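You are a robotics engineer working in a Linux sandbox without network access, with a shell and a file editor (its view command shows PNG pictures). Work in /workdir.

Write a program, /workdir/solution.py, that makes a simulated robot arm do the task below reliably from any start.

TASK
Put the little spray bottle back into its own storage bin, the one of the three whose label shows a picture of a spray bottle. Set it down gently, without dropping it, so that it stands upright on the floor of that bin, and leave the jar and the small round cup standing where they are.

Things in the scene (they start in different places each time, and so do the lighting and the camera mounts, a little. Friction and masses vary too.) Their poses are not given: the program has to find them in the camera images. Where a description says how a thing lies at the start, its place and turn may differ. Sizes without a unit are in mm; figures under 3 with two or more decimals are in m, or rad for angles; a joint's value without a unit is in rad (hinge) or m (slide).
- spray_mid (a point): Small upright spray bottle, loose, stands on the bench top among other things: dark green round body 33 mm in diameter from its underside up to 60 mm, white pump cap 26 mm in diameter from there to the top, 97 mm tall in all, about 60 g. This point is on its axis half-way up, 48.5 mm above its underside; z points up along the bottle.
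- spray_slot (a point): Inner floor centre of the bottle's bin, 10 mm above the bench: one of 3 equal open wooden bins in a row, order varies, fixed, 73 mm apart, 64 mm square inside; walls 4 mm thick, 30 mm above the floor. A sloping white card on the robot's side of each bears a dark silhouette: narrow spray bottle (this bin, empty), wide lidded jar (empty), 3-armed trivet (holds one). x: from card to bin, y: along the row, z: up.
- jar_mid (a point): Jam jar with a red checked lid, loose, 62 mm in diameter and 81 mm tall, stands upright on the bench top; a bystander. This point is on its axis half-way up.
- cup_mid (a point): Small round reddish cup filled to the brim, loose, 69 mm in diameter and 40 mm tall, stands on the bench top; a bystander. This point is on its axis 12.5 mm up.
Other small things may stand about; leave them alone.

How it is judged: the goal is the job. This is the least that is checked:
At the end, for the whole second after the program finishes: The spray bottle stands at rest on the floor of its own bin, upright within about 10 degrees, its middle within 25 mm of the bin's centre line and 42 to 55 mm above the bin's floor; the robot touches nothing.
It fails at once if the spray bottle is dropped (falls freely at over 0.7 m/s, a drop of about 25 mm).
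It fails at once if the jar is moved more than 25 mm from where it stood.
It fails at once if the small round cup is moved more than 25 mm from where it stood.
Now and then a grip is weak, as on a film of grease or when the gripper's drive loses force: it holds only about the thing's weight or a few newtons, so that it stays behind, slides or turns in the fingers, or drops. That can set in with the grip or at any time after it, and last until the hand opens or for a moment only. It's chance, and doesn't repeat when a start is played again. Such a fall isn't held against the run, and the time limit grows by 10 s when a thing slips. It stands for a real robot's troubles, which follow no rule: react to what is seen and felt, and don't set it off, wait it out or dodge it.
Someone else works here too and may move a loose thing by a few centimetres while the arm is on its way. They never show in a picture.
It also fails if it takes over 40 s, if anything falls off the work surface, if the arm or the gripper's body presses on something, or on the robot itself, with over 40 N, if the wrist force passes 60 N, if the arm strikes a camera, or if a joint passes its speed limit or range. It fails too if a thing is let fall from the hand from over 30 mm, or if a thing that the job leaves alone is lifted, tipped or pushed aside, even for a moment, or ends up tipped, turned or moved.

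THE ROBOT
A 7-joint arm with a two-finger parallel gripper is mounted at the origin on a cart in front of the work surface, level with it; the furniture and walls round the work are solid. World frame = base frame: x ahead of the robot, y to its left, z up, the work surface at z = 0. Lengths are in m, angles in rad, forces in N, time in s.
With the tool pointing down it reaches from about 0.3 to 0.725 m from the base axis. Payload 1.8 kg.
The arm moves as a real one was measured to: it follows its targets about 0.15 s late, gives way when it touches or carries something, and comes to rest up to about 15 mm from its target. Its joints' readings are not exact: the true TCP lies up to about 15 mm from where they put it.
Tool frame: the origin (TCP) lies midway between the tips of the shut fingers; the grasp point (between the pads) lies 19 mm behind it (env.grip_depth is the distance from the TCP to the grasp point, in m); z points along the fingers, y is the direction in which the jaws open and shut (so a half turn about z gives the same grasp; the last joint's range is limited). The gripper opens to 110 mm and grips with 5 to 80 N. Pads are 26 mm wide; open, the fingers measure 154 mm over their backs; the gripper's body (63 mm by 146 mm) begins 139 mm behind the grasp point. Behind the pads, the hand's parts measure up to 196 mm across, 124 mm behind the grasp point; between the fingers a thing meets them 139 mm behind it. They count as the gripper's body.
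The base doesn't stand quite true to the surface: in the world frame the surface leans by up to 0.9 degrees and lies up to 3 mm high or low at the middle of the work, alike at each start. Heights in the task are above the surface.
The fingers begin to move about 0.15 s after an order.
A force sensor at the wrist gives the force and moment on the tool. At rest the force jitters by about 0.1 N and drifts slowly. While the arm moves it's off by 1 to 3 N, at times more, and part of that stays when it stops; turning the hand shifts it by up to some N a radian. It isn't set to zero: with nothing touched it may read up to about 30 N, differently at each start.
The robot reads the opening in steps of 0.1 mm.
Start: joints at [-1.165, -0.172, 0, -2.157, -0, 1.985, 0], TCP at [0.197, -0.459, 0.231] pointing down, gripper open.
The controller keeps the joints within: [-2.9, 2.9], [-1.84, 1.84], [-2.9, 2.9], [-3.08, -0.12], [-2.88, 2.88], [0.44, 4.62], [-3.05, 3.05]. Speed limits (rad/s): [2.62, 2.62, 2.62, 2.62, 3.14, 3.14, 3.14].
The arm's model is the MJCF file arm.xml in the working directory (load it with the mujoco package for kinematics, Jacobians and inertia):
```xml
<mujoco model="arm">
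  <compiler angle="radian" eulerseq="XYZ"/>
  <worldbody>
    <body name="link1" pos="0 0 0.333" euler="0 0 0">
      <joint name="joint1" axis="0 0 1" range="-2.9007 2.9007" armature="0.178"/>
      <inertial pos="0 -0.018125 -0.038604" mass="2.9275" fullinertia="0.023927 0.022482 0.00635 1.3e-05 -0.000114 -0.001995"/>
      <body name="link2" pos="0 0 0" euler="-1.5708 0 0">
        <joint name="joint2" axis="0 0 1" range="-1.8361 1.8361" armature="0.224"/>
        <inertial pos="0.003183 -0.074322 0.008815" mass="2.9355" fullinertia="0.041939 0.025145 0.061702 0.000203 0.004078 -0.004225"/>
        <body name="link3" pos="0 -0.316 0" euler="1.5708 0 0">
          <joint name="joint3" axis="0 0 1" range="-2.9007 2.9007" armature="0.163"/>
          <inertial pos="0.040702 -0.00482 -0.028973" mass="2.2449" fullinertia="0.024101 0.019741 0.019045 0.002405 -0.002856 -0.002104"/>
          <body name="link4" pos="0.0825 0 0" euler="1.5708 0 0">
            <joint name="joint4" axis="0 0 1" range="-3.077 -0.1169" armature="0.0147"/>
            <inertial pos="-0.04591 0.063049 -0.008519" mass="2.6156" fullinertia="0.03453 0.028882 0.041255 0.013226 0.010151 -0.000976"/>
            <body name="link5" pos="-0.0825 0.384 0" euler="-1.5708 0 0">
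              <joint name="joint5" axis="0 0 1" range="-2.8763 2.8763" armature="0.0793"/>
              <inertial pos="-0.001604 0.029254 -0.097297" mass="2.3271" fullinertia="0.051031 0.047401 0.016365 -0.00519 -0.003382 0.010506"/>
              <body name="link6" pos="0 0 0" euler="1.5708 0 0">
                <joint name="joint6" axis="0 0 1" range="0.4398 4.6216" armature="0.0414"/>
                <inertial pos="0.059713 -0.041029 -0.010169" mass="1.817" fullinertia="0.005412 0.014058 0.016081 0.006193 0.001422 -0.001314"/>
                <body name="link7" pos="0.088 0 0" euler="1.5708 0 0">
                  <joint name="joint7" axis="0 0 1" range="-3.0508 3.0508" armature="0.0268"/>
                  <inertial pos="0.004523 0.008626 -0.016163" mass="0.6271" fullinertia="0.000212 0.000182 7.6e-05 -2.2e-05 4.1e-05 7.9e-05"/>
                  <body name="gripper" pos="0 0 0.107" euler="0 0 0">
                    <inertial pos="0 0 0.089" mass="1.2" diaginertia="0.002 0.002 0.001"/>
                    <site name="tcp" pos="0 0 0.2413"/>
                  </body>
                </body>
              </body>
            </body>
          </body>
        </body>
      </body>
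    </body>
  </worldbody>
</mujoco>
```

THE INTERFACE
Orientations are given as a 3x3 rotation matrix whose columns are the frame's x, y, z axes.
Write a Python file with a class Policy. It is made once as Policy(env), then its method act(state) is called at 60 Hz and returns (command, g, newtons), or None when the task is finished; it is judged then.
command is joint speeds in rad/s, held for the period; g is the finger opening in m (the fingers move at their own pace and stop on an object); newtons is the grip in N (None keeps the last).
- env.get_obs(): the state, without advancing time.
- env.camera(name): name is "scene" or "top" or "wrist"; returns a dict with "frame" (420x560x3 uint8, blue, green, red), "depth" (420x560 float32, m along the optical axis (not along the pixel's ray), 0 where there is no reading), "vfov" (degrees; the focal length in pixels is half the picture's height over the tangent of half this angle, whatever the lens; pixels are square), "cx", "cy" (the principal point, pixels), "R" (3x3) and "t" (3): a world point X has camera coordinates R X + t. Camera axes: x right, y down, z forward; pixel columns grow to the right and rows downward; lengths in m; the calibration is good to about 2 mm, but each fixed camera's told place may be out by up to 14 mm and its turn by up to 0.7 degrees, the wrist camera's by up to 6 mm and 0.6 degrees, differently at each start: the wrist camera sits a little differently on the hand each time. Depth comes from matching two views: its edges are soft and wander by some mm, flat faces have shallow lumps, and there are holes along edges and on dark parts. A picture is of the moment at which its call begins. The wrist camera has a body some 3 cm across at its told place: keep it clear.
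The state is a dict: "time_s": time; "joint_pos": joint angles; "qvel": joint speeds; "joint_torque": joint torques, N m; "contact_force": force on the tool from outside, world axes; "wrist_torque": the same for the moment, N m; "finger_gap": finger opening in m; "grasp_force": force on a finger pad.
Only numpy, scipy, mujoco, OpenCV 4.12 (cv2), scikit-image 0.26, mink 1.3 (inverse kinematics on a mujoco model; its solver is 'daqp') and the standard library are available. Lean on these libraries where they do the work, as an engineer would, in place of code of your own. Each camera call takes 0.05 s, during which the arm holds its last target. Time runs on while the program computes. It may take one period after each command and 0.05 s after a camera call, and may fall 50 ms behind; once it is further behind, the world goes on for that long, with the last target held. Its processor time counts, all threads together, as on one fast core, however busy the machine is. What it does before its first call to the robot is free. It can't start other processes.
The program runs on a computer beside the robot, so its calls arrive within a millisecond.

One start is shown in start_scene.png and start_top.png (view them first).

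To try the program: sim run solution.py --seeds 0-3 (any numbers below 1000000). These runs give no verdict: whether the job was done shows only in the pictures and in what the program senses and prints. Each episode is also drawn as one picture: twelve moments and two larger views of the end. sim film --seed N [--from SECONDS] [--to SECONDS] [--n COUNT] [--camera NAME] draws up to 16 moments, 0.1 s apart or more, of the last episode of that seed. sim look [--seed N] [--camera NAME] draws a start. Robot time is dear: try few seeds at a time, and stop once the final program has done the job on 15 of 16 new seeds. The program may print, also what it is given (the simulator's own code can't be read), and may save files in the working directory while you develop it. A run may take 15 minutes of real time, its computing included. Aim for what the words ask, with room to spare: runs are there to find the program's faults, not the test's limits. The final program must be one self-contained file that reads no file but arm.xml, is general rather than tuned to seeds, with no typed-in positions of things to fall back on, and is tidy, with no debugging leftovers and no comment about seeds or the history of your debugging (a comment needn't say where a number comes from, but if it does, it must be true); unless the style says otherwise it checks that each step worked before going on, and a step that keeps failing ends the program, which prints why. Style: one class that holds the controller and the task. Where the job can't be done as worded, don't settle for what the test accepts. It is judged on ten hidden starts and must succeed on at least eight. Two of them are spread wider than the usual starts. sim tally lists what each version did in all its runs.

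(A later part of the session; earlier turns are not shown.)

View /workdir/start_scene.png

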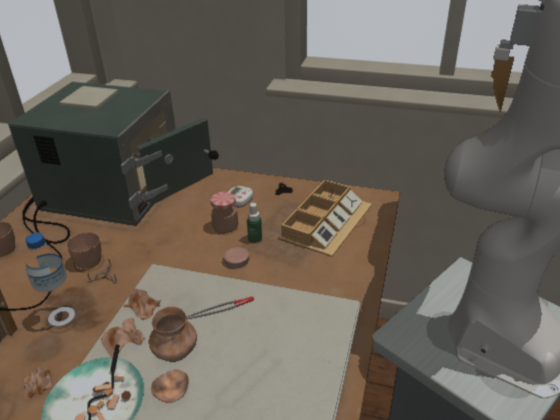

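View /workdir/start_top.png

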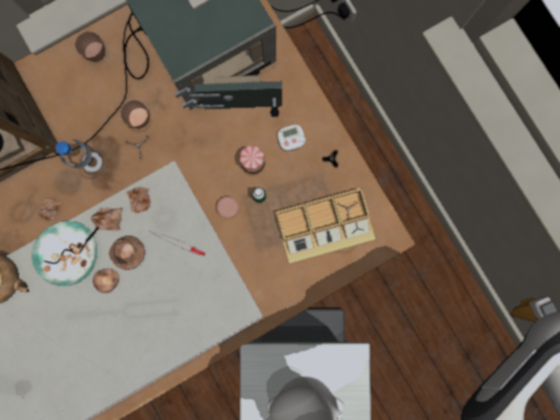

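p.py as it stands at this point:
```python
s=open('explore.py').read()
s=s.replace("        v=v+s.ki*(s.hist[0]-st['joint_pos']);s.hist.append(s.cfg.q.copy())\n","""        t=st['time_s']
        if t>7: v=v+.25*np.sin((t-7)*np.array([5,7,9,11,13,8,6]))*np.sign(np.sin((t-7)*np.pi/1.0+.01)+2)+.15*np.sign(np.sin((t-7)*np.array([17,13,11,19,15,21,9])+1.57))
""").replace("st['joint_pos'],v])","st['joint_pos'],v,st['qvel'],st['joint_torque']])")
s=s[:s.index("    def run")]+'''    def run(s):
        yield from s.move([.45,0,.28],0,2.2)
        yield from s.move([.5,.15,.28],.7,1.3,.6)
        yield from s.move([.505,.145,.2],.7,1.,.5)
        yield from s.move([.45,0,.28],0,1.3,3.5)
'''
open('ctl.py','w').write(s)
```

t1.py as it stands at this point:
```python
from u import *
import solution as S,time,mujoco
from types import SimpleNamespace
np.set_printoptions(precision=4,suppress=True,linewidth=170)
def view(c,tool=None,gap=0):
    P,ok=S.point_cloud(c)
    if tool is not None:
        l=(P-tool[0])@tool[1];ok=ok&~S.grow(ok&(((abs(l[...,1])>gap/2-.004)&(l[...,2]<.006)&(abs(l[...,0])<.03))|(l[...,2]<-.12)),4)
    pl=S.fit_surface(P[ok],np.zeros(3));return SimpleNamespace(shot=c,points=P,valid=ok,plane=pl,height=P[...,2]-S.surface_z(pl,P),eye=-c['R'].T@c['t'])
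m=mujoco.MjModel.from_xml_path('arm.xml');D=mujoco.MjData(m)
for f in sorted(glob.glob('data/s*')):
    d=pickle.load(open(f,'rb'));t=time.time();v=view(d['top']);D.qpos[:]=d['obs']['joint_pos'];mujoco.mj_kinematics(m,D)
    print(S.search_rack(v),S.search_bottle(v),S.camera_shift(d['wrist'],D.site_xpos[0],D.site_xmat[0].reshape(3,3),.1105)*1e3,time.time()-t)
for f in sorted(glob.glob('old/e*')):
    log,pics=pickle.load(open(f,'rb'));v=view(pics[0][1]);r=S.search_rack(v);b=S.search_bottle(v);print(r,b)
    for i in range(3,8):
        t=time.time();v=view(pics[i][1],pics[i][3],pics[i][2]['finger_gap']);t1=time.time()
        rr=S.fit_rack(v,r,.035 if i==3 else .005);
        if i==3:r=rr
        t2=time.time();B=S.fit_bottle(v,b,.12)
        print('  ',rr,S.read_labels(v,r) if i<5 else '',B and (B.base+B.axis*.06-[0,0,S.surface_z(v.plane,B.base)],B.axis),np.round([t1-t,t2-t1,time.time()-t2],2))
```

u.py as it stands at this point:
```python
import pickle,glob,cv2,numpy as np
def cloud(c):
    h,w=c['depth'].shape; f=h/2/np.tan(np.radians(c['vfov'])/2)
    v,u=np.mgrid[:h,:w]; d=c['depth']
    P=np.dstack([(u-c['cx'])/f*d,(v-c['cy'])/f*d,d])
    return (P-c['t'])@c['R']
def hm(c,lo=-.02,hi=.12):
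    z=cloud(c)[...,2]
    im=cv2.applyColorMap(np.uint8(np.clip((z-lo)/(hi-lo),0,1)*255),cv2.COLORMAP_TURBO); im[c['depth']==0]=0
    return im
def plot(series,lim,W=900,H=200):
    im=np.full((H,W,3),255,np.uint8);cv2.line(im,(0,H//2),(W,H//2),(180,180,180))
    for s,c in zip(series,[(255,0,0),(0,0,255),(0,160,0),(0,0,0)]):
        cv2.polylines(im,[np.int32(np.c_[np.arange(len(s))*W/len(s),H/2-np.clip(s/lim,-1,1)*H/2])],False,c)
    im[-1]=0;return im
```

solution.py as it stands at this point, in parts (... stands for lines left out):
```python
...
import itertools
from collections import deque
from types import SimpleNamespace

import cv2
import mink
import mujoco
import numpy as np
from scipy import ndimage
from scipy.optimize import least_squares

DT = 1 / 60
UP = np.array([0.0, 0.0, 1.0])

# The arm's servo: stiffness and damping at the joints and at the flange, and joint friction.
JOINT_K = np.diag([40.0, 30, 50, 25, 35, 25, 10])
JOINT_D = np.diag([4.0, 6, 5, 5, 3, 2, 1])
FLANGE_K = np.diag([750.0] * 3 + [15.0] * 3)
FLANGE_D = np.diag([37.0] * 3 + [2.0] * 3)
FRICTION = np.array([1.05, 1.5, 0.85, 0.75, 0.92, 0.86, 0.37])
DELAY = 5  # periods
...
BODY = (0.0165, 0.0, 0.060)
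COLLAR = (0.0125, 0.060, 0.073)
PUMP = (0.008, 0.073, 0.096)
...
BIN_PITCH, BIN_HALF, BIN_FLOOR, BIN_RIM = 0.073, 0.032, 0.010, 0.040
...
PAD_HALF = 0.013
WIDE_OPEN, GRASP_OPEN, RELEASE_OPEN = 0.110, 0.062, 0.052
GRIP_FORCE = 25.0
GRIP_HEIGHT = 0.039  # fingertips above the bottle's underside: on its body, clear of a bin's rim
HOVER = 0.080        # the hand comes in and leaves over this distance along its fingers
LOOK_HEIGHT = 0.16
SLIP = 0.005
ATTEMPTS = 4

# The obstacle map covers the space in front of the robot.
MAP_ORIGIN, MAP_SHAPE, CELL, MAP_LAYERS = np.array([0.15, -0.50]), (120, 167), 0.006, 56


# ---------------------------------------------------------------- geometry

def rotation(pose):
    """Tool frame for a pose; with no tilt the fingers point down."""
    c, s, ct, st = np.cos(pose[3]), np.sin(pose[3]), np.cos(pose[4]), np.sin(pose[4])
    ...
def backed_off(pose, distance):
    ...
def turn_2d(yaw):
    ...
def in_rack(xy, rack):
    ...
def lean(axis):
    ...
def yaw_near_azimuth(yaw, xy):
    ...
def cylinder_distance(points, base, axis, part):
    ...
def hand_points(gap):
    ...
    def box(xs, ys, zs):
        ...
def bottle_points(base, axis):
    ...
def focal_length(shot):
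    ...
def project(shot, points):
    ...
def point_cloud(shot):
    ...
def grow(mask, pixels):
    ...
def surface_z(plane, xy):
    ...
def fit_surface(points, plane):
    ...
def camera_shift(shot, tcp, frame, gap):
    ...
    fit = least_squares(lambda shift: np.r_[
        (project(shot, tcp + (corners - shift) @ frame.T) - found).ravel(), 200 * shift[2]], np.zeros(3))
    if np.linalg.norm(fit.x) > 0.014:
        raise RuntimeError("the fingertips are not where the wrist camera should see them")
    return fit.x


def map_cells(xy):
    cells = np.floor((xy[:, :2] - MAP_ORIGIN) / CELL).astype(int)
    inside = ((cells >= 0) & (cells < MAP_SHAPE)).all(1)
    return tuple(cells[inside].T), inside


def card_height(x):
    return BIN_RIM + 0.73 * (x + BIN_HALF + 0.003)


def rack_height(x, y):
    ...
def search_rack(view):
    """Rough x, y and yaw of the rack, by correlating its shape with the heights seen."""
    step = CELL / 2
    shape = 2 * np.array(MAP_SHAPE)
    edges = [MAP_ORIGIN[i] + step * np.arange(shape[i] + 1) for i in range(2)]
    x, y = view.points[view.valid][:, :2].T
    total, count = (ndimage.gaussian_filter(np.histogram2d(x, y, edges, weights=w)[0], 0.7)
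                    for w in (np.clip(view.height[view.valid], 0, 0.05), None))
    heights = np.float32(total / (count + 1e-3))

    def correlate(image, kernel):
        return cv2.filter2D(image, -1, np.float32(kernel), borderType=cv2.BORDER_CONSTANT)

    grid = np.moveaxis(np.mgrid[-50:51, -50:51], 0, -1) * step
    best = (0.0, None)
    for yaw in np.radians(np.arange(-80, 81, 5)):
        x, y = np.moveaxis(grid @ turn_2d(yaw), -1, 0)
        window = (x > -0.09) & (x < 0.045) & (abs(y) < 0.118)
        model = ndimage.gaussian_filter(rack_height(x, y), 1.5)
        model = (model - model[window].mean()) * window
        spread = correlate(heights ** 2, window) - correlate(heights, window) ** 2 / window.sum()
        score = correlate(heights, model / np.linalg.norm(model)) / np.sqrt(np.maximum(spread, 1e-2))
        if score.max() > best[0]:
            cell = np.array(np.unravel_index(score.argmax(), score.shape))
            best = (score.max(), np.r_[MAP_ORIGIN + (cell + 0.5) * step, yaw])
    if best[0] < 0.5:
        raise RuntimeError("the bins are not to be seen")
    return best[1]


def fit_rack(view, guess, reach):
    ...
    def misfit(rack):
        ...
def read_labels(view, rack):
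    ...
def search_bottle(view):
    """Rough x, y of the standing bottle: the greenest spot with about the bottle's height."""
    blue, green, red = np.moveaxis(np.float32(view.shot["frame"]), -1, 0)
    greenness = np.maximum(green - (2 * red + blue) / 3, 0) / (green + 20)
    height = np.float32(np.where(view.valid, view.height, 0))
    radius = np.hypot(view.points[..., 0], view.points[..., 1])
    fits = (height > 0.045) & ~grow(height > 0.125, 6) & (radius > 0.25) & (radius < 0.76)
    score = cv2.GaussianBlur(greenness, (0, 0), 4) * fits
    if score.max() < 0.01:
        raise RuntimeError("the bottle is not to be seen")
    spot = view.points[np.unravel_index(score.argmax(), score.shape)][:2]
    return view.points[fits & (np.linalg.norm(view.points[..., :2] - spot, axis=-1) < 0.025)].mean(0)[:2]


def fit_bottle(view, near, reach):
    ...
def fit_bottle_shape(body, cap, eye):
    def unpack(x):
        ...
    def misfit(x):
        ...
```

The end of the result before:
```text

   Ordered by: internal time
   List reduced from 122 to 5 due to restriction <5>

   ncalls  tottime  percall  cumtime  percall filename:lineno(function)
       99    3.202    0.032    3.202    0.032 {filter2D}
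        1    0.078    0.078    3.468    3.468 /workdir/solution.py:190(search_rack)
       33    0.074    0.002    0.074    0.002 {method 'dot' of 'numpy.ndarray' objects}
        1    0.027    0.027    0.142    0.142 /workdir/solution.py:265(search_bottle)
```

```bash
cd /workdir; cat > p.py <<'E'
s=open('solution.py').read()
s=s.replace("from scipy import ndimage\n","from scipy import ndimage, signal\n")
s=s.replace('''MAP_ORIGIN, MAP_SHAPE, CELL, MAP_LAYERS = np.array([0.15, -0.50]), (120, 167), 0.006, 56
''','''MAP_ORIGIN, MAP_SHAPE, CELL = np.array([0.15, -0.50]), (180, 250), 0.004
MAP_XY = MAP_ORIGIN + (np.moveaxis(np.indices(MAP_SHAPE), 0, -1) + 0.5) * CELL
LEVELS = np.r_[np.arange(0.012, 0.11, 0.005), np.arange(0.12, 0.35, 0.02)]
''')
s=s.replace('''def map_cells(xy):
    cells = np.floor((xy[:, :2] - MAP_ORIGIN) / CELL).astype(int)
    inside = ((cells >= 0) & (cells < MAP_SHAPE)).all(1)
    return tuple(cells[inside].T), inside
''','''def map_cells(points):
    """Indices into the map; anything beyond it falls on its border."""
    cells = np.clip((points[..., :2] - MAP_ORIGIN) // CELL, 0, np.array(MAP_SHAPE) - 1).astype(int)
    return cells[..., 0], cells[..., 1]
''')
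a=s.index("    step = CELL / 2");b=s.index("    best = (0.0, None)")
s=s[:a]+'''    total, count = np.zeros((2, *MAP_SHAPE))
    cells = map_cells(view.points[view.valid])
    np.add.at(total, cells, np.clip(view.height[view.valid], 0, 0.05))
    np.add.at(count, cells, 1)
    heights = ndimage.gaussian_filter(total, 0.5) / (ndimage.gaussian_filter(count, 0.5) + 1e-3)

    def correlate(image, kernel):
        return signal.fftconvolve(np.float32(image), np.float32(kernel[::-1, ::-1]), "same")

    grid = np.moveaxis(np.mgrid[-37:38, -37:38], 0, -1) * CELL
'''+s[b:]
s=s.replace("rack_height(x, y), 1.5)","rack_height(x, y), 1.2)").replace("np.r_[MAP_ORIGIN + (cell + 0.5) * step, yaw])","np.r_[MAP_XY[cell], yaw])").replace("cell = np.array(np.unravel_index(score.argmax(), score.shape))","cell = np.unravel_index(score.argmax(), score.shape)")
s=s.replace('''    radius = np.hypot(view.points[..., 0], view.points[..., 1])
''','''    radius = np.hypot(view.points[..., 0], view.points[..., 1])
''')
s+='''

# ---------------------------------------------------------------- the robot

class Policy:
    """The task is a generator that moves a reference pose; `act` makes the arm follow it."""

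    def __init__(self, env):
        cv2.setNumThreads(1)
        self.env = env
        self.model = mujoco.MjModel.from_xml_path("arm.xml")
        self.data = mujoco.MjData(self.model)
        self.reference = mink.Configuration(self.model)
        self.tool_task = mink.FrameTask("tcp", "site", 1.0, 0.5)
        self.posture_task = mink.PostureTask(self.model, [0, 0, 0.02, 0, 0, 0, 0])
        self.limits = [mink.ConfigurationLimit(self.model, min_distance_from_limits=0.08),
                       mink.VelocityLimit(self.model, {f"joint{i}": 1.8 for i in range(1, 8)})]

        self.state = env.get_obs()
        joints = np.array(self.state["joint_pos"])
        self.reference.update(joints)
        self.posture_task.set_target(joints)
        self.history = deque([joints] * (DELAY + 1), DELAY + 1)
        self.target = joints.copy()
        self.speed, self.integral, self.rubbing = np.zeros((3, 7))
        tcp, frame = self.tool()
        self.pose = np.r_[tcp, np.arctan2(frame[1, 0], frame[0, 0]), 0.0]
        self.opening = WIDE_OPEN

        self.shift = np.zeros(3)              # correction to the wrist camera's place
        self.plane = np.zeros(3)              # the bench, as last seen
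        self.map = np.full(MAP_SHAPE, -1.0)   # heights of everything but the bottle
        self.distances = None                 # per level, the way to the nearest thing that tall
        self.rack = self.slot = None
        self.last_seen = None                 # where to look for the bottle
        self.held = None                      # the bottle in the tool frame
        self.steps = self.task()

    # ------------------------------------------------------------ control

    def act(self, state):
        self.state = state
        try:
            next(self.steps)
        except StopIteration:
            return None
        except RuntimeError as trouble:
            print("Stopped:", trouble)
            return None
        return self.servo(), self.opening, GRIP_FORCE

    def servo(self):
        """Joint speeds that lead the arm's soft servo by what drag, inertia and friction will take."""
        self.tool_task.set_target(mink.SE3.from_rotation_and_translation(
            mink.SO3.from_matrix(rotation(self.pose)), self.pose[:3]))
        speed = mink.solve_ik(self.reference, [self.tool_task, self.posture_task], DT, "daqp", 1e-5,
                              limits=self.limits)
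        self.reference.integrate_inplace(speed, DT)
        self.history.append(self.reference.q.copy())
        error = self.history[0] - self.state["joint_pos"]

        self.data.qpos[:] = self.state["joint_pos"]
        mujoco.mj_forward(self.model, self.data)
        jacobian, inertial = np.zeros((6, 7)), np.zeros(7)
        mujoco.mj_jacBody(self.model, self.data, jacobian[:3], jacobian[3:], self.model.body("gripper").id)
        mujoco.mj_mulM(self.model, self.data, inertial, np.clip((speed - self.speed) / DT, -4, 4))
        self.speed = speed
        self.rubbing += 0.4 * (np.tanh((speed + 8 * error) / 0.03) - self.rubbing)
        self.integral = np.clip(self.integral + 1.5 * DT * error, -0.02, 0.02)
        torque = (JOINT_D + jacobian.T @ FLANGE_D @ jacobian) @ speed + inertial + 0.9 * FRICTION * self.rubbing
        lead = np.linalg.solve(JOINT_K + jacobian.T @ FLANGE_K @ jacobian, torque)
        command = np.clip((self.reference.q + lead + 0.5 * error + self.integral - self.target) / DT, -2, 2)
        self.target += command * DT
        return command

    def tool(self):
        self.data.qpos[:] = self.state["joint_pos"]
        mujoco.mj_kinematics(self.model, self.data)
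        site = self.data.site("tcp")
        return site.xpos.copy(), site.xmat.reshape(3, 3).copy()

    def wait(self, seconds):
        for _ in range(round(seconds / DT)):
            yield

    def settle(self):
        yield from self.wait(0.15)
        for _ in range(30):
            if np.linalg.norm(self.tool()[0] - self.pose[:3]) < 0.0015:
                break
            yield

    @staticmethod
    def along(start, goal, detour, share):
        """A pose on the way from start to goal; the way bows sideways by `detour`."""
        step = goal - start
        side = np.array([-step[1], step[0], 0, 0, 0]) / (np.hypot(*step[:2]) + 1e-9)
        return start + share * step + 4 * share * (1 - share) * detour * side

    def move(self, goal, speed, detour=0.0, force=None, alarm=None):
        """Minimum-jerk move at up to `speed`. False if it was cut short by a force or the alarm."""
        start, rest = self.pose.copy(), np.array(self.state["contact_force"])
        step = abs(goal - start)
        length = np.hypot(np.linalg.norm(step[:3]), 2.5 * detour)
        if length < 0.0005 and step[3:].max() < 0.005:
            return True
        duration = max(0.3, 1.9 * length / speed, 2.2 * np.sqrt(length), 1.3 * step[3], 2.2 * step[4])
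        phase, pace, braking = 0.0, 1.0, False
        while phase < 1 and pace > 0:
            if force and np.linalg.norm(self.state["contact_force"] - rest) > force:
                return False
            braking = braking or bool(alarm and alarm())
            pace -= braking * DT / 0.2
            phase = min(1.0, phase + max(pace, 0) * DT / duration)
            self.pose = self.along(start, goal, detour, phase ** 3 * (10 - 15 * phase + 6 * phase ** 2))
            yield
        return not braking

    def touch_down(self, lowest):
        """Creep down until something is felt or the TCP is at height `lowest`, then ease off."""
        forces = deque([self.state["contact_force"][2]] * 30, 30)
        while self.pose[2] > lowest and np.mean(list(forces)[-2:]) - np.median(forces) < 1.8:
            self.pose[2] -= 0.012 * DT
            yield
            forces.append(self.state["contact_force"][2])
        yield from self.move(np.r_[self.pose[:2], self.tool()[0][2], self.pose[3:]], 0.05)

    def open_to(self, opening):
        self.opening = opening
        for _ in range(90):
            if abs(self.state["finger_gap"] - opening) < 0.002:
                return
            yield
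        raise RuntimeError("the fingers do not open")

    def close(self):
        """Shut the fingers slowly. True if they came to rest on something as wide as the bottle."""
        gaps = deque([1.0] * 8, 8)
        for _ in range(150):
            self.opening = max(0.0, self.opening - (0.06 if self.opening > 0.028 else 0.5) * DT)
            yield
            gaps.append(self.state["finger_gap"])
            if self.opening == 0 and np.ptp(gaps) < 0.0003:
                break
        return 0.022 < self.state["finger_gap"] < 0.038

    # ------------------------------------------------------------ seeing

    def look(self, camera="wrist"):
        self.state = self.env.get_obs()
        tcp, frame = self.tool()
        shot = dict(self.env.camera(camera))
        if camera == "wrist":
            shot["t"] = shot["t"] - shot["R"] @ frame @ self.shift
        points, valid = point_cloud(shot)
        if camera == "wrist":
            x, y, z = np.moveaxis((points - tcp) @ frame, -1, 0)
            fingers = (abs(y) > self.state["finger_gap"] / 2 - 0.003) & (abs(x) < 0.025) & (z < 0.004)
            valid &= ~grow(valid & (fingers | (z < -0.12)), 4)
        plane = fit_surface(points[valid], self.plane)
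        if camera == "wrist":
            self.plane = plane
        return SimpleNamespace(shot=shot, points=points, valid=valid, plane=plane, tcp=tcp, frame=frame,
                               height=points[..., 2] - surface_z(plane, points), eye=-shot["R"].T @ shot["t"])

    def see_bottle(self, reach=0.12):
        """Look for the bottle, and bring the map of the other things up to date."""
        view = self.look()
        bottle = fit_bottle(view, self.last_seen, reach)
        if bottle is not None:
            self.last_seen = (bottle.base + BODY[2] / 2 * bottle.axis)[:2]
            whole = (BODY[0], 0, PUMP[2])
            on_it = cylinder_distance(view.points, bottle.base, bottle.axis, whole) < 0.006
            self.forget(bottle.base, bottle.base + PUMP[2] * bottle.axis)
            self.remember(view, view.valid & ~grow(on_it & view.valid & (view.height > 0.012), 5))
        return bottle

    def remember(self, view, mask, offset=(0, 0, 0)):
        heights = np.full(MAP_SHAPE, -1.0)
        np.maximum.at(heights, map_cells(view.points[mask] + offset), view.height[mask])
        self.map = np.where(heights > -0.02, heights, self.map)
        self.distances = None

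    def forget(self, start, end):
        for point in np.linspace(start, end, 5):
            self.map[np.linalg.norm(MAP_XY - point[:2], axis=-1) < 0.026] = 0

    def height_of(self, points):
        return points[..., 2] - surface_z(self.plane, points)

    def bin_centre(self):
        return self.rack[:2] + turn_2d(self.rack[2]) @ [0, self.slot * BIN_PITCH]

    def is_home(self, bottle):
        return (lean(bottle.axis) < 0.13 and abs(self.height_of(bottle.base) - BIN_FLOOR) < 0.006
                and np.linalg.norm(bottle.base[:2] - self.bin_centre()) < 0.021)

    # ------------------------------------------------------------ planning

    def level_distances(self):
        if self.distances is None:
            x, y = np.moveaxis(in_rack(MAP_XY, self.rack), -1, 0)
            heights = ndimage.median_filter(self.map, 3)
            # A low thing may be the cup, which is given as taller than it looks.
            heights = np.where(heights > LEVELS[0], np.maximum(heights, 0.04), heights)
            on_rack = (x > -0.08) & (x < 0.042) & (abs(y) < 0.115)
            heights = np.where(on_rack, rack_height(x, y) * (abs(y) < 0.11), heights)
            self.distances = CELL * np.dstack([
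                cv2.distanceTransform(np.uint8(heights <= level), cv2.DIST_L2, 5).clip(0.5, 1e3) - 0.5
                for level in LEVELS[:-1]])
        return self.distances

    def clearances(self, poses, shape):
        """For each point of the shape, the least distance to the things on the bench."""
        points = np.array([pose[:3] + shape @ rotation(pose).T for pose in poses])
        above = np.float32(np.maximum(self.height_of(points)[..., None] - LEVELS[1:], 0))
        return np.sqrt((self.level_distances()[map_cells(points)] ** 2 + above ** 2).min((0, 2)))

    @staticmethod
    def within_reach(pose):
        wrist = backed_off(pose, 0.35)
        turn = abs(pose[3] - np.arctan2(pose[1], pose[0]))
        return turn < 2.5 if abs(pose[4]) < 0.25 else turn < 2.2 and 0.30 < np.hypot(*wrist[:2]) < 0.68

    def roomiest(self, options):
        """Of (pose, opening, extra cost), the one whose way in keeps best clear of everything."""
        best = (np.inf, None)
        shapes = {opening: hand_points(opening) for opening in {option[1] for option in options}}
        for pose, opening, cost in options:
            if self.within_reach(pose) and cost < best[0]:
                room = self.clearances([pose, backed_off(pose, HOVER / 2)], shapes[opening])
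                cost += 2 * np.sum(np.maximum(1 - room / 0.03, 0) ** 4) + 100 * max(0.03 - room.min(), 0)
                if room.min() > 0.001 and cost < best[0]:
                    best = (cost, (pose, opening))
        if best[1] is None:
            raise RuntimeError("there is no room for the hand")
        return best[1]

    def choose_grasp(self, bottle):
        options = []
        if lean(bottle.axis) < 0.15:
            tcp = bottle.base + GRIP_HEIGHT * bottle.axis
            for turn, opening in itertools.product(np.radians(np.arange(-180, 180, 15)), (GRASP_OPEN, 0.050)):
                yaw = yaw_near_azimuth(self.pose[3] + turn, tcp)
                cost = abs(yaw - self.pose[3]) * 0.4 + 0.4 * bool(turn) + 2 * (opening < GRASP_OPEN)
                options.append((np.r_[tcp, yaw, 0], opening, cost))
            return self.roomiest(options)
        # A fallen bottle: tilt the hand part of the way now, and the other way to stand it up.
        heading = np.arctan2(bottle.axis[1], bottle.axis[0])
        for sign, share, opening in itertools.product((1, -1), (0.3, 0.4, 0.5, 0.6, 0.7), (GRASP_OPEN, 0.048)):
            grip = bottle.base + 0.050 * bottle.axis
            yaw = yaw_near_azimuth(heading + (sign < 0) * np.pi, grip)
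            pose = np.r_[grip, yaw, -sign * share * lean(bottle.axis)]
            lowest = self.height_of(grip) - PAD_HALF * abs(np.sin(pose[4])) - 0.004
            pose = backed_off(pose, -min(0.012, lowest / np.cos(pose[4])))
            cost = 5 * abs(share - 0.5) + 0.4 * abs(yaw - self.pose[3]) + 2 * (opening < GRASP_OPEN)
            options.append((pose, opening, cost))
        return self.roomiest(options)

    def standing_pose(self, spot, yaw):
        """The hand's pose when the held bottle stands upright at `spot` (x, y, height)."""
        tilt = np.arctan2(self.held.axis[0], -self.held.axis[2])
        pose = np.r_[spot[:2], spot[2] + surface_z(self.plane, spot), yaw, tilt * (abs(tilt) > 0.06)]
        pose[:3] -= rotation(pose) @ self.held.base
        return pose

    def choose_yaw(self, spot, wish):
        yaws = yaw_near_azimuth(wish + np.radians(np.arange(-180, 180, 15)), spot)
        options = [(self.standing_pose(spot, yaw) + [0, 0, 0.012, 0, 0], RELEASE_OPEN, abs(yaw - wish))
                   for yaw in yaws]
        return self.roomiest(options)[0][3]

    def nearest_stand(self):
        """The closest place to put the bottle down: its bin, or a free piece of the bench."""
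        home = np.r_[self.bin_centre(), BIN_FLOOR]
        x, y = np.moveaxis(in_rack(MAP_XY, self.rack), -1, 0)
        free = ndimage.binary_erosion(self.map > -0.02, iterations=8) & (self.level_distances()[..., 0] > 0.03)
        free &= (x < -0.12) | (x > 0.06) | (abs(y) > 0.135)
        spots = np.vstack([np.c_[MAP_XY[free], np.zeros(free.sum())], home])
        ways = np.linalg.norm(spots[:, :2] - self.last_seen, axis=1) - 0.03 * (spots[:, 2] > 0)
        return spots[ways.argmin()]

    def travel(self, goal, alarm=None):
        """Up, across and down to the goal, on the lowest way that keeps clear."""
        start = self.pose.copy()
        shape = hand_points(max(self.opening, self.state["finger_gap"]))
        margin, speed = 0.018, 0.45
        if self.held is not None:
            shape, margin, speed = np.vstack([shape, bottle_points(self.held.base, self.held.axis)]), 0.012, 0.25
        best = (-1.0, None)
        for z, detour in itertools.product(np.arange(max(start[2], goal[2]), 0.30, 0.02),
                                           (0, 0.03, -0.03, 0.06, -0.06)):
            ends = np.r_[start[:2], z, start[3:]], np.r_[goal[:2], z, goal[3:]]
            way = [self.along(*ends, detour, share) for share in np.linspace(0, 1, 15)]
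            floor = min(self.height_of(pose[:3] + shape @ rotation(pose).T).min() for pose in way)
            room = min(self.clearances(way, shape).min(), floor)
            if room > best[0]:
                best = (room, (ends, detour))
            if room >= margin or (z > goal[2] + 0.1 and best[0] > 0.006):
                break
        if best[0] < 0.003:
            raise RuntimeError("there is no free way for the hand")
        ends, detour = best[1]
        for waypoint, bow in ((ends[0], 0), (ends[1], detour), (goal, 0)):
            if not (yield from self.move(waypoint, speed, bow, alarm=alarm)):
                return False
        yield from self.settle()
        return True

    # ------------------------------------------------------------ the task

    def task(self):
        self.shift = camera_shift(self.env.camera("wrist"), *self.tool(), self.state["finger_gap"])
        yield from self.find_bin()
        for attempt in range(ATTEMPTS + 1):
            bottle = yield from self.find_bottle()
            if self.is_home(bottle):
                print("The bottle stands in its bin.")
                return
            if attempt == ATTEMPTS:
                raise RuntimeError(f"the bottle is not in its bin after {ATTEMPTS} tries")
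            if (yield from self.grasp(bottle)):
                yield from self.carry()
            yield from self.withdraw()

    def find_bin(self):
        top = self.look("top")
        top.valid &= np.linalg.norm(top.points[..., :2] - self.pose[:2], axis=-1) > 0.18  # the robot's hand
        rough, standing = search_rack(top), search_bottle(top)
        for back, aside in ((0.035, 0), (0.06, 0.04), (0.06, -0.04)):
            xy = rough[:2] + turn_2d(rough[2]) @ [-back, aside]
            yield from self.move(np.r_[xy, LOOK_HEIGHT + 0.01, rough[2], 0], 0.55)
            yield from self.settle()
            view = self.look()
            self.rack = fit_rack(view, rough, 0.04)
            if self.rack is not None:
                self.slot, lead = read_labels(view, self.rack)
                if lead > 0.25:
                    break
        else:
            raise RuntimeError("the bins' labels cannot be read")
        offset = np.r_[self.rack[:2] - rough[:2], 0]
        self.last_seen = standing + offset[:2]
        self.remember(top, top.valid, offset)
        self.forget(self.last_seen, self.last_seen)

    def find_bottle(self):
        """Look from where the hand is, then from above where the bottle was, then around there."""
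        bottle = self.see_bottle()
        for dx, dy, z in ((-0.04, 0, LOOK_HEIGHT), (-0.06, 0, 0.26), (-0.16, 0, 0.26), (-0.06, 0.12, 0.26),
                          (-0.06, -0.12, 0.26)):
            if bottle is not None:
                break
            yaw = np.arctan2(self.last_seen[1], self.last_seen[0])
            xy = self.last_seen + turn_2d(yaw) @ [dx, dy]
            self.opening = WIDE_OPEN
            yield from self.travel(np.r_[xy * max(1, 0.32 / np.hypot(*xy)), z, yaw, 0])
            bottle = self.see_bottle(0.35)
        if bottle is None:
            raise RuntimeError("the bottle cannot be found")
        return bottle

    def grasp(self, bottle):
        """Line up over the bottle, come in, and grip. True if the bottle is then in the hand."""
        for _ in range(5):
            pose, opening = self.choose_grasp(bottle)
            hover = backed_off(pose, HOVER)
            if np.linalg.norm((hover - self.pose)[:3]) < 0.012 and abs(hover - self.pose)[3:].max() < 0.1:
                break
            self.opening = 0.085
            yield from self.travel(hover)
            bottle = yield from self.find_bottle()
        else:
            raise RuntimeError("the hand cannot be lined up with the bottle")
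        self.opening = opening
        yield from self.move(hover, 0.1)
        yield from self.open_to(opening)
        if not (yield from self.move(pose, 0.13, force=7)):
            print("The fingers met something on the way in.")
            return False
        yield from self.settle()

        seen = self.see_bottle()
        if seen is None:
            return False
        grip = ((pose[:3] - bottle.base) @ bottle.axis)
        moved = seen.base + grip * seen.axis - bottle.base - grip * bottle.axis
        moved -= (moved @ bottle.axis) * bottle.axis
        if np.linalg.norm(moved) > 0.010:
            print("The bottle is no longer between the fingers.")
            return False
        if np.linalg.norm(moved) > 0.002:
            yield from self.move(pose + np.r_[moved[:2], 0, 0, 0], 0.05)
        if not (yield from self.close()):
            print("The fingers did not shut on the bottle.")
            return False
        return self.check_hold() != "lost"

    def check_hold(self):
        """Measure the bottle in the hand: "firm", "slipped" since the last look, or "lost"."""
        before, self.held = self.held, None
        self.last_seen = self.pose[:2].copy()
        bottle = self.see_bottle() if self.state["finger_gap"] > 0.012 else None
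        if bottle is None:
            return "lost"
        tcp, frame = self.tool()
        base, axis = (bottle.base - tcp) @ frame, bottle.axis @ frame
        self.held = SimpleNamespace(base=base, axis=axis, gap=self.state["finger_gap"])
        if before is not None and np.linalg.norm(base - before.base) > SLIP:
            return "slipped"
        return "firm"

    def grip_changed(self):
        return abs(self.state["finger_gap"] - self.held.gap) > 0.002

    def carry(self):
        """Take the bottle to its bin. If it slips, stand it at the nearest free place instead."""
        taken_at = self.pose.copy()
        yield from self.move(taken_at + [0, 0, 0.025, 0, 0], 0.1, alarm=self.grip_changed)
        yield from self.wait(0.15)
        hold = self.check_hold()
        if hold == "slipped":
            print("The bottle slipped as it was lifted; taking it again.")
            yield from self.move(np.r_[self.pose[:2], max(taken_at[2], self.pose[2] - 0.025), self.pose[3:]],
                                 0.04, force=3)
            return
        spot, wish = np.r_[self.bin_centre(), BIN_FLOOR], self.rack[2]
        for _ in range(4):
            if hold == "lost":
                print("The bottle slipped out of the hand.")
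                return
            if hold == "slipped":
                print("The bottle slipped in the hand.")
                spot, wish = self.nearest_stand(), self.pose[3]
            in_bin = spot[2] > 0
            pose = self.standing_pose(spot, self.choose_yaw(spot, wish))
            if np.linalg.norm((pose - self.pose)[:2]) > 0.012 or abs(pose - self.pose)[3:].max() > 0.15:
                lift = BIN_RIM - BIN_FLOOR + 0.016 if in_bin else 0.02
                arrived = yield from self.travel(pose + [0, 0, lift, 0, 0], self.grip_changed)
                hold = self.check_hold()
                if not arrived or hold != "firm":
                    hold = "lost" if hold == "lost" else "slipped"
                    continue
            if in_bin:
                rack = fit_rack(self.look(), self.rack, 0.015)
                self.rack = self.rack if rack is None else rack
                spot[:2] = self.bin_centre()
            hold = yield from self.set_down(spot, pose[3])
            if hold == "standing":
                return
        raise RuntimeError("the bottle cannot be set down")

    def set_down(self, spot, yaw):
        """Lower the bottle until it is felt and seen to stand; otherwise say how the hold is."""
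        pose = self.standing_pose(spot, yaw)
        yield from self.move(np.r_[pose[:2], self.pose[2], pose[3:]], 0.1)
        near = np.r_[pose[:2], min(self.pose[2], pose[2] + 0.007), pose[3:]]
        if (yield from self.move(near, 0.08, force=5, alarm=self.grip_changed)):
            yield from self.wait(0.1)
            yield from self.touch_down(pose[2] - 0.006)
        hold = self.check_hold()
        if hold == "lost":
            return hold
        tcp, frame = self.tool()
        if self.height_of(tcp + frame @ self.held.base) < spot[2] + 0.005 and lean(frame @ self.held.axis) < 0.17:
            return "standing"
        yield from self.move(self.pose + [0, 0, 0.010, 0, 0], 0.05)
        return self.check_hold()

    def withdraw(self):
        """Open the hand and take it back along the fingers."""
        self.held = None
        yield from self.open_to(max(self.opening, RELEASE_OPEN))
        yield from self.move(backed_off(self.pose, HOVER), 0.18)
        self.opening = 0.085
        yield from self.settle()
'''
open('solution.py','w').write(s)
E
python3 p.py
cat > mk.sh <<'E'
# development copy with logging
cat solution.py > dev.py; cat >> dev.py <<'X'

import pickle,os,time,inspect
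np.set_printoptions(precision=4,suppress=True,linewidth=200)
_P=Policy
class Policy(_P):
    def __init__(s,env):
        s.L=[];s.V=[];s.fn='data/r%d_%d.pkl'%(time.time(),os.getpid());super().__init__(env);print(s.fn)
    def say(s,*a): print('%.2f'%s.state['time_s'],*a)
    def act(s,st):
        r=super().act(st)
        s.L.append(np.r_[st['time_s'],s.pose,s.tool()[0],st['contact_force'],st['finger_gap'],st['grasp_force']])
        if r is None: pickle.dump((s.L,s.V,s.map),open(s.fn,'wb'))
        return r
    def look(s,camera='wrist'):
        v=super().look(camera);s.V.append((v.shot,v.tcp,v.frame,s.state));return v
    def see_bottle(s,*a):
        b=super().see_bottle(*a)
        if b is None: s.say('no bottle')
        else:
            t,f=s.tool();s.say(inspect.stack(0)[1].function,b.base[:2],'h %.4f lean %.1f'%(s.height_of(b.base),np.degrees(lean(b.axis))),'tool',(b.base-t)@f,'gap %.4f F %.1f'%(s.state['finger_gap'],s.state['grasp_force']),'bin',in_rack(b.base[:2],np.r_[s.bin_centre(),s.rack[2]]))
        return b
    def roomiest(s,o):
        r=super().roomiest(o);s.say('  choose',r,'room %.3f'%s.clearances([r[0]],hand_points(r[1])).min());return r
    def touch_down(s,l):
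        yield from super().touch_down(l);s.say('touch: %.1f mm off'%((s.pose[2]-l-.006)*1e3))
X
E
sh mk.sh; OMP_NUM_THREADS=1 python3 t1.py | head -8; sim run dev.py --seeds 0-3
```

```text
[0.528  0.006  0.3491] [0.5264 0.209 ] [-0.296   0.6848  1.9431] 0.46575093269348145
[ 0.48   -0.014   0.4363] [0.622  0.2742] [2.2608 4.9058 0.188 ] 0.37832140922546387
[ 0.452  -0.066   0.1745] [0.5366 0.1685] [ 2.8664 -0.7416  1.4084] 0.3682279586791992
[0.508  0.05   0.1745] [0.6625 0.1574] [ 3.711  -0.6841 -0.6549] 0.4070460796356201
[ 0.46   -0.066   0.1745] [0.5441 0.1684] [-1.9349  0.5615 -3.9362] 0.3210303783416748
[0.552  0.018  0.2618] [0.4531 0.1857] [-4.5212 -0.9669 -3.2749] 0.4051816463470459
[ 0.472  -0.066   0.2618] [0.5292 0.1467] [ 0.0579 -1.1194  4.1753] 0.3490626811981201
[0.456  0.002  0.1745] [0.5262 0.1037] [0.2517 2.2049 0.9408] 0.3960881233215332
seed 0: ran (15.37 s, 0.61 s of it while the program computed)
  peaks (forces smoothed over 0.04 s; joint_speed as a share of its limit): {'wrist_N': 2.79, 'joint_speed': 0.44}
  printed:
    data/r1799218057_1456.pkl
    2.17 find_bottle [0.5411 0.1619] h -0.0006 lean 1.1 tool [ 0.1633 -0.2079  0.1643] gap 0.1100 F 0.0 bin [0.1161 0.2196]
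    2.17   choose (array([0.5404, 0.1615, 0.0446, 0.1745, 0.    ]), 0.062) room 0.037
    4.12 find_bottle [0.5395 0.1683] h -0.0010 lean 0.7 tool [-0.0012 -0.0061  0.1209] gap 0.0850 F 0.0 bin [0.1155 0.2261]
    4.12   choose (array([0.5393, 0.1678, 0.0428, 0.1745, 0.    ]), 0.062) room 0.031
    5.86 grasp [0.5388 0.1677] h -0.0007 lean 1.2 tool [-0.0005  0.0003  0.0393] gap 0.0620 F 0.0 bin [0.1147 0.2257]
    6.79 check_hold [0.539  0.1678] h -0.0011 lean 1.3 tool [-0.0003  0.0001  0.0395] gap 0.0302 F 25.0 bin [0.115  0.2258]
    7.53 check_hold [0.5392 0.1674] h 0.0242 lean 1.1 tool [-0.0005  0.0005  0.0395] gap 0.0302 F 25.0 bin [0.115  0.2253]
    7.53   choose (array([ 0.4593, -0.072 ,  0.0636,  0.1492,  0.    ]), 0.052) room 0.019
    10.12 check_hold [ 0.4588 -0.0723] h 0.0519 lean 1.0 tool [-0.0003  0.0002  0.0395] gap 0.0302 F 25.0 bin [-0.0001  0.0003]
    12.61 touch: -0.4 mm off
    12.61 check_hold [ 0.4586 -0.0712] h 0.0097 lean 1.3 tool [-0.0007 -0.0004  0.0396] gap 0.0302 F 25.0 bin [0.0001 0.0003]
    13.96 find_bottle [ 0.4595 -0.0721] h 0.0099 lean 1.0 tool [0.0003 0.0007 0.1182] gap 0.0519 F 0.0 bin [ 0.0008 -0.0007]
    The bottle stands in its bin.
seed 1: ran (19.37 s, 0.68 s of it while the program computed)
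  peaks (forces smoothed over 0.04 s; joint_speed as a share of its limit): {'wrist_N': 3.1, 'joint_speed': 0.47}
  printed:
    data/r1799218057_1457.pkl
    2.54 no bottle
    4.36 find_bottle [0.6457 0.2611] h 0.0005 lean 1.0 tool [ 0.0475 -0.0056  0.158 ] gap 0.1100 F 0.0 bin [0.2563 0.2815]
    4.36   choose (array([0.6464, 0.2609, 0.0406, 0.3754, 0.    ]), 0.062) room 0.022
    5.81 find_bottle [0.648  0.2596] h 0.0003 lean 1.1 tool [-0.      0.0024  0.1208] gap 0.0850 F 0.0 bin [0.2577 0.2793]
    5.81   choose (array([ 0.6473,  0.2599,  0.0395, -0.41  ,  0.    ]), 0.062) room 0.018
    7.46 find_bottle [0.6478 0.2607] h 0.0000 lean 1.1 tool [ 0.0006 -0.0012  0.119 ] gap 0.0850 F 0.0 bin [0.2579 0.2803]
    7.46   choose (array([ 0.6471,  0.2611,  0.0396, -0.41  ,  0.    ]), 0.062) room 0.018
    9.14 grasp [0.6464 0.2605] h 0.0006 lean 1.5 tool [-0.0007  0.      0.0388] gap 0.0620 F 0.0 bin [0.2566 0.2807]
    10.03 check_hold [0.6464 0.2602] h 0.0005 lean 1.7 tool [-0.0003  0.0005  0.039 ] gap 0.0304 F 25.0 bin [0.2565 0.2804]
    10.78 check_hold [0.647  0.2604] h 0.0256 lean 1.6 tool [-0.0004  0.001   0.0389] gap 0.0302 F 25.0 bin [0.2571 0.2804]
    10.78   choose (array([ 0.5301, -0.1005,  0.0591,  0.43  ,  0.    ]), 0.052) room 0.018
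    14.41 check_hold [ 0.5305 -0.1009] h 0.0514 lean 2.0 tool [0.0002 0.001  0.0389] gap 0.0302 F 25.0 bin [0.0006 0.0005]
    16.67 touch: 1.0 mm off
    16.67 check_hold [ 0.5286 -0.1019] h 0.0111 lean 1.8 tool [-0.0002  0.      0.0388] gap 0.0302 F 25.0 bin [-0.0004  0.0011]
    18.02 find_bottle [ 0.527  -0.1036] h 0.0108 lean 1.6 tool [-0.003   0.0005  0.1183] gap 0.0519 F 0.0 bin [-0.0025  0.0002]
    The bottle stands in its bin.
seed 2: ran (16.39 s, 0.53 s of it while the program computed)
  peaks (forces smoothed over 0.04 s; joint_speed as a share of its limit): {'wrist_N': 2.61, 'joint_speed': 0.52}; upsets: ['spray was moved 19 mm at 3.2 s']
  printed:
    data/r1799218057_1459.pkl
    2.57 no bottle
    4.00 find_bottle [0.6794 0.1468] h 0.0006 lean 1.3 tool [0.0571 0.0087 0.1544] gap 0.1100 F 0.0 bin [0.1874 0.0731]
    4.00   choose (array([ 0.6785,  0.1465,  0.0435, -0.0373,  0.    ]), 0.062) room 0.010
    5.65 find_bottle [0.678  0.1465] h -0.0001 lean 0.8 tool [-0.001  -0.      0.1223] gap 0.0850 F 0.0 bin [0.1861 0.0731]
    5.65   choose (array([ 0.6775,  0.1467,  0.0413, -0.0373,  0.    ]), 0.062) room 0.014
    7.40 grasp [0.6763 0.147 ] h -0.0001 lean 1.1 tool [-0.001  -0.0008  0.0394] gap 0.0620 F 0.0 bin [0.1845 0.0738]
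    8.28 check_hold [0.6764 0.1446] h -0.0000 lean 1.9 tool [-0.0007  0.0019  0.0393] gap 0.0302 F 25.0 bin [0.1842 0.0714]
    9.05 check_hold [0.6773 0.1452] h 0.0249 lean 1.7 tool [-0.0008  0.0016  0.0393] gap 0.0302 F 25.0 bin [0.1851 0.0718]
    9.05   choose (array([0.5074, 0.0449, 0.0613, 0.1691, 0.    ]), 0.052) room 0.018
    11.20 check_hold [0.5056 0.0443] h 0.0518 lean 1.3 tool [-0.0009  0.0007  0.0392] gap 0.0302 F 25.0 bin [-0.0011  0.0013]
    13.69 touch: -0.3 mm off
    13.69 check_hold [0.5066 0.044 ] h 0.0099 lean 1.6 tool [-0.0006  0.0011  0.0393] gap 0.0302 F 25.0 bin [ 0.0005 -0.0005]
    15.04 find_bottle [0.5079 0.0431] h 0.0098 lean 1.2 tool [0.0006 0.0022 0.118 ] gap 0.0519 F 0.0 bin [ 0.0017 -0.0016]
    The bottle stands in its bin.
seed 3: ran (14.93 s, 0.58 s of it while the program computed)
  peaks (forces smoothed over 0.04 s; joint_speed as a share of its limit): {'wrist_N': 5.21, 'joint_speed': 0.47}; upsets: ['spray was moved 25 mm at 2.0 s']
  printed:
    data/r1799218058_1461.pkl
    2.58 find_bottle [0.5284 0.2368] h -0.0013 lean 0.8 tool [ 0.1151 -0.2158  0.1677] gap 0.1100 F 0.0 bin [0.0639 0.1403]
    2.58   choose (array([0.5279, 0.2369, 0.0413, 0.3491, 0.    ]), 0.062) room 0.051
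    4.45 find_bottle [0.5261 0.2437] h -0.0011 lean 1.4 tool [-0.0009 -0.0067  0.1178] gap 0.0850 F 0.0 bin [0.0639 0.1475]
    4.45   choose (array([0.5253, 0.2431, 0.0427, 0.3491, 0.    ]), 0.062) room 0.055
    6.19 grasp [0.5245 0.2429] h -0.0013 lean 1.3 tool [-0.0006  0.0001  0.0394] gap 0.0620 F 0.0 bin [0.0621 0.1473]
    7.08 check_hold [0.5249 0.2424] h -0.0014 lean 1.5 tool [-0.0004  0.0005  0.0394] gap 0.0302 F 25.0 bin [0.0623 0.1467]
    7.76 check_hold [0.5248 0.2433] h 0.0240 lean 1.4 tool [-0.0005 -0.0004  0.0394] gap 0.0302 F 25.0 bin [0.0625 0.1476]
    7.76   choose (array([0.5132, 0.0832, 0.0652, 0.3249, 0.    ]), 0.052) room 0.019
    9.64 check_hold [0.512  0.0821] h 0.0549 lean 1.0 tool [-0.0008  0.0007  0.0394] gap 0.0302 F 25.0 bin [-0.001  -0.0011]
    12.18 touch: -0.9 mm off
    12.18 check_hold [0.513 0.088] h 0.0095 lean 1.4 tool [-0.0008  0.0006  0.0394] gap 0.0302 F 25.0 bin [ 0.0011 -0.0001]
    13.53 find_bottle [0.514  0.0885] h 0.0095 lean 1.0 tool [0.0013 0.0006 0.1177] gap 0.0519 F 0.0 bin [0.0022 0.    ]
    The bottle stands in its bin.
seed 0 drawn, picture: /workdir/pics/film_18_0.png
seed 1 drawn, picture: /workdir/pics/film_18_1.png
seed 2 drawn, picture: /workdir/pics/film_18_2.png
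seed 3 drawn, picture: /workdir/pics/film_18_3.png
4 run
```

View /workdir/pics/film_18_2.png

```bash
cd /workdir; cat > v8.py <<'E'
from u import *
import sys
R=[]
for f in sys.argv[1:]:
    L,V,M=pickle.load(open(f,'rb'));L=np.array(L);e=L[:-5,1:4]-L[5:,6:9]
    a=np.vstack([plot(list(e.T),.01,1400,180),plot(list((L[:,9:12]-L[0,9:12]).T),6,1400,180)])
    m=cv2.resize(cv2.applyColorMap(np.uint8(np.clip((M[::-1,::-1]+.02)/.14,0,1)*255),cv2.COLORMAP_TURBO),None,fx=2,fy=2,interpolation=0)
    R.append(np.hstack([a,m]))
cv2.imwrite('s.png',np.vstack(R))
E
python3 v8.py data/r*
```

View /workdir/s.png

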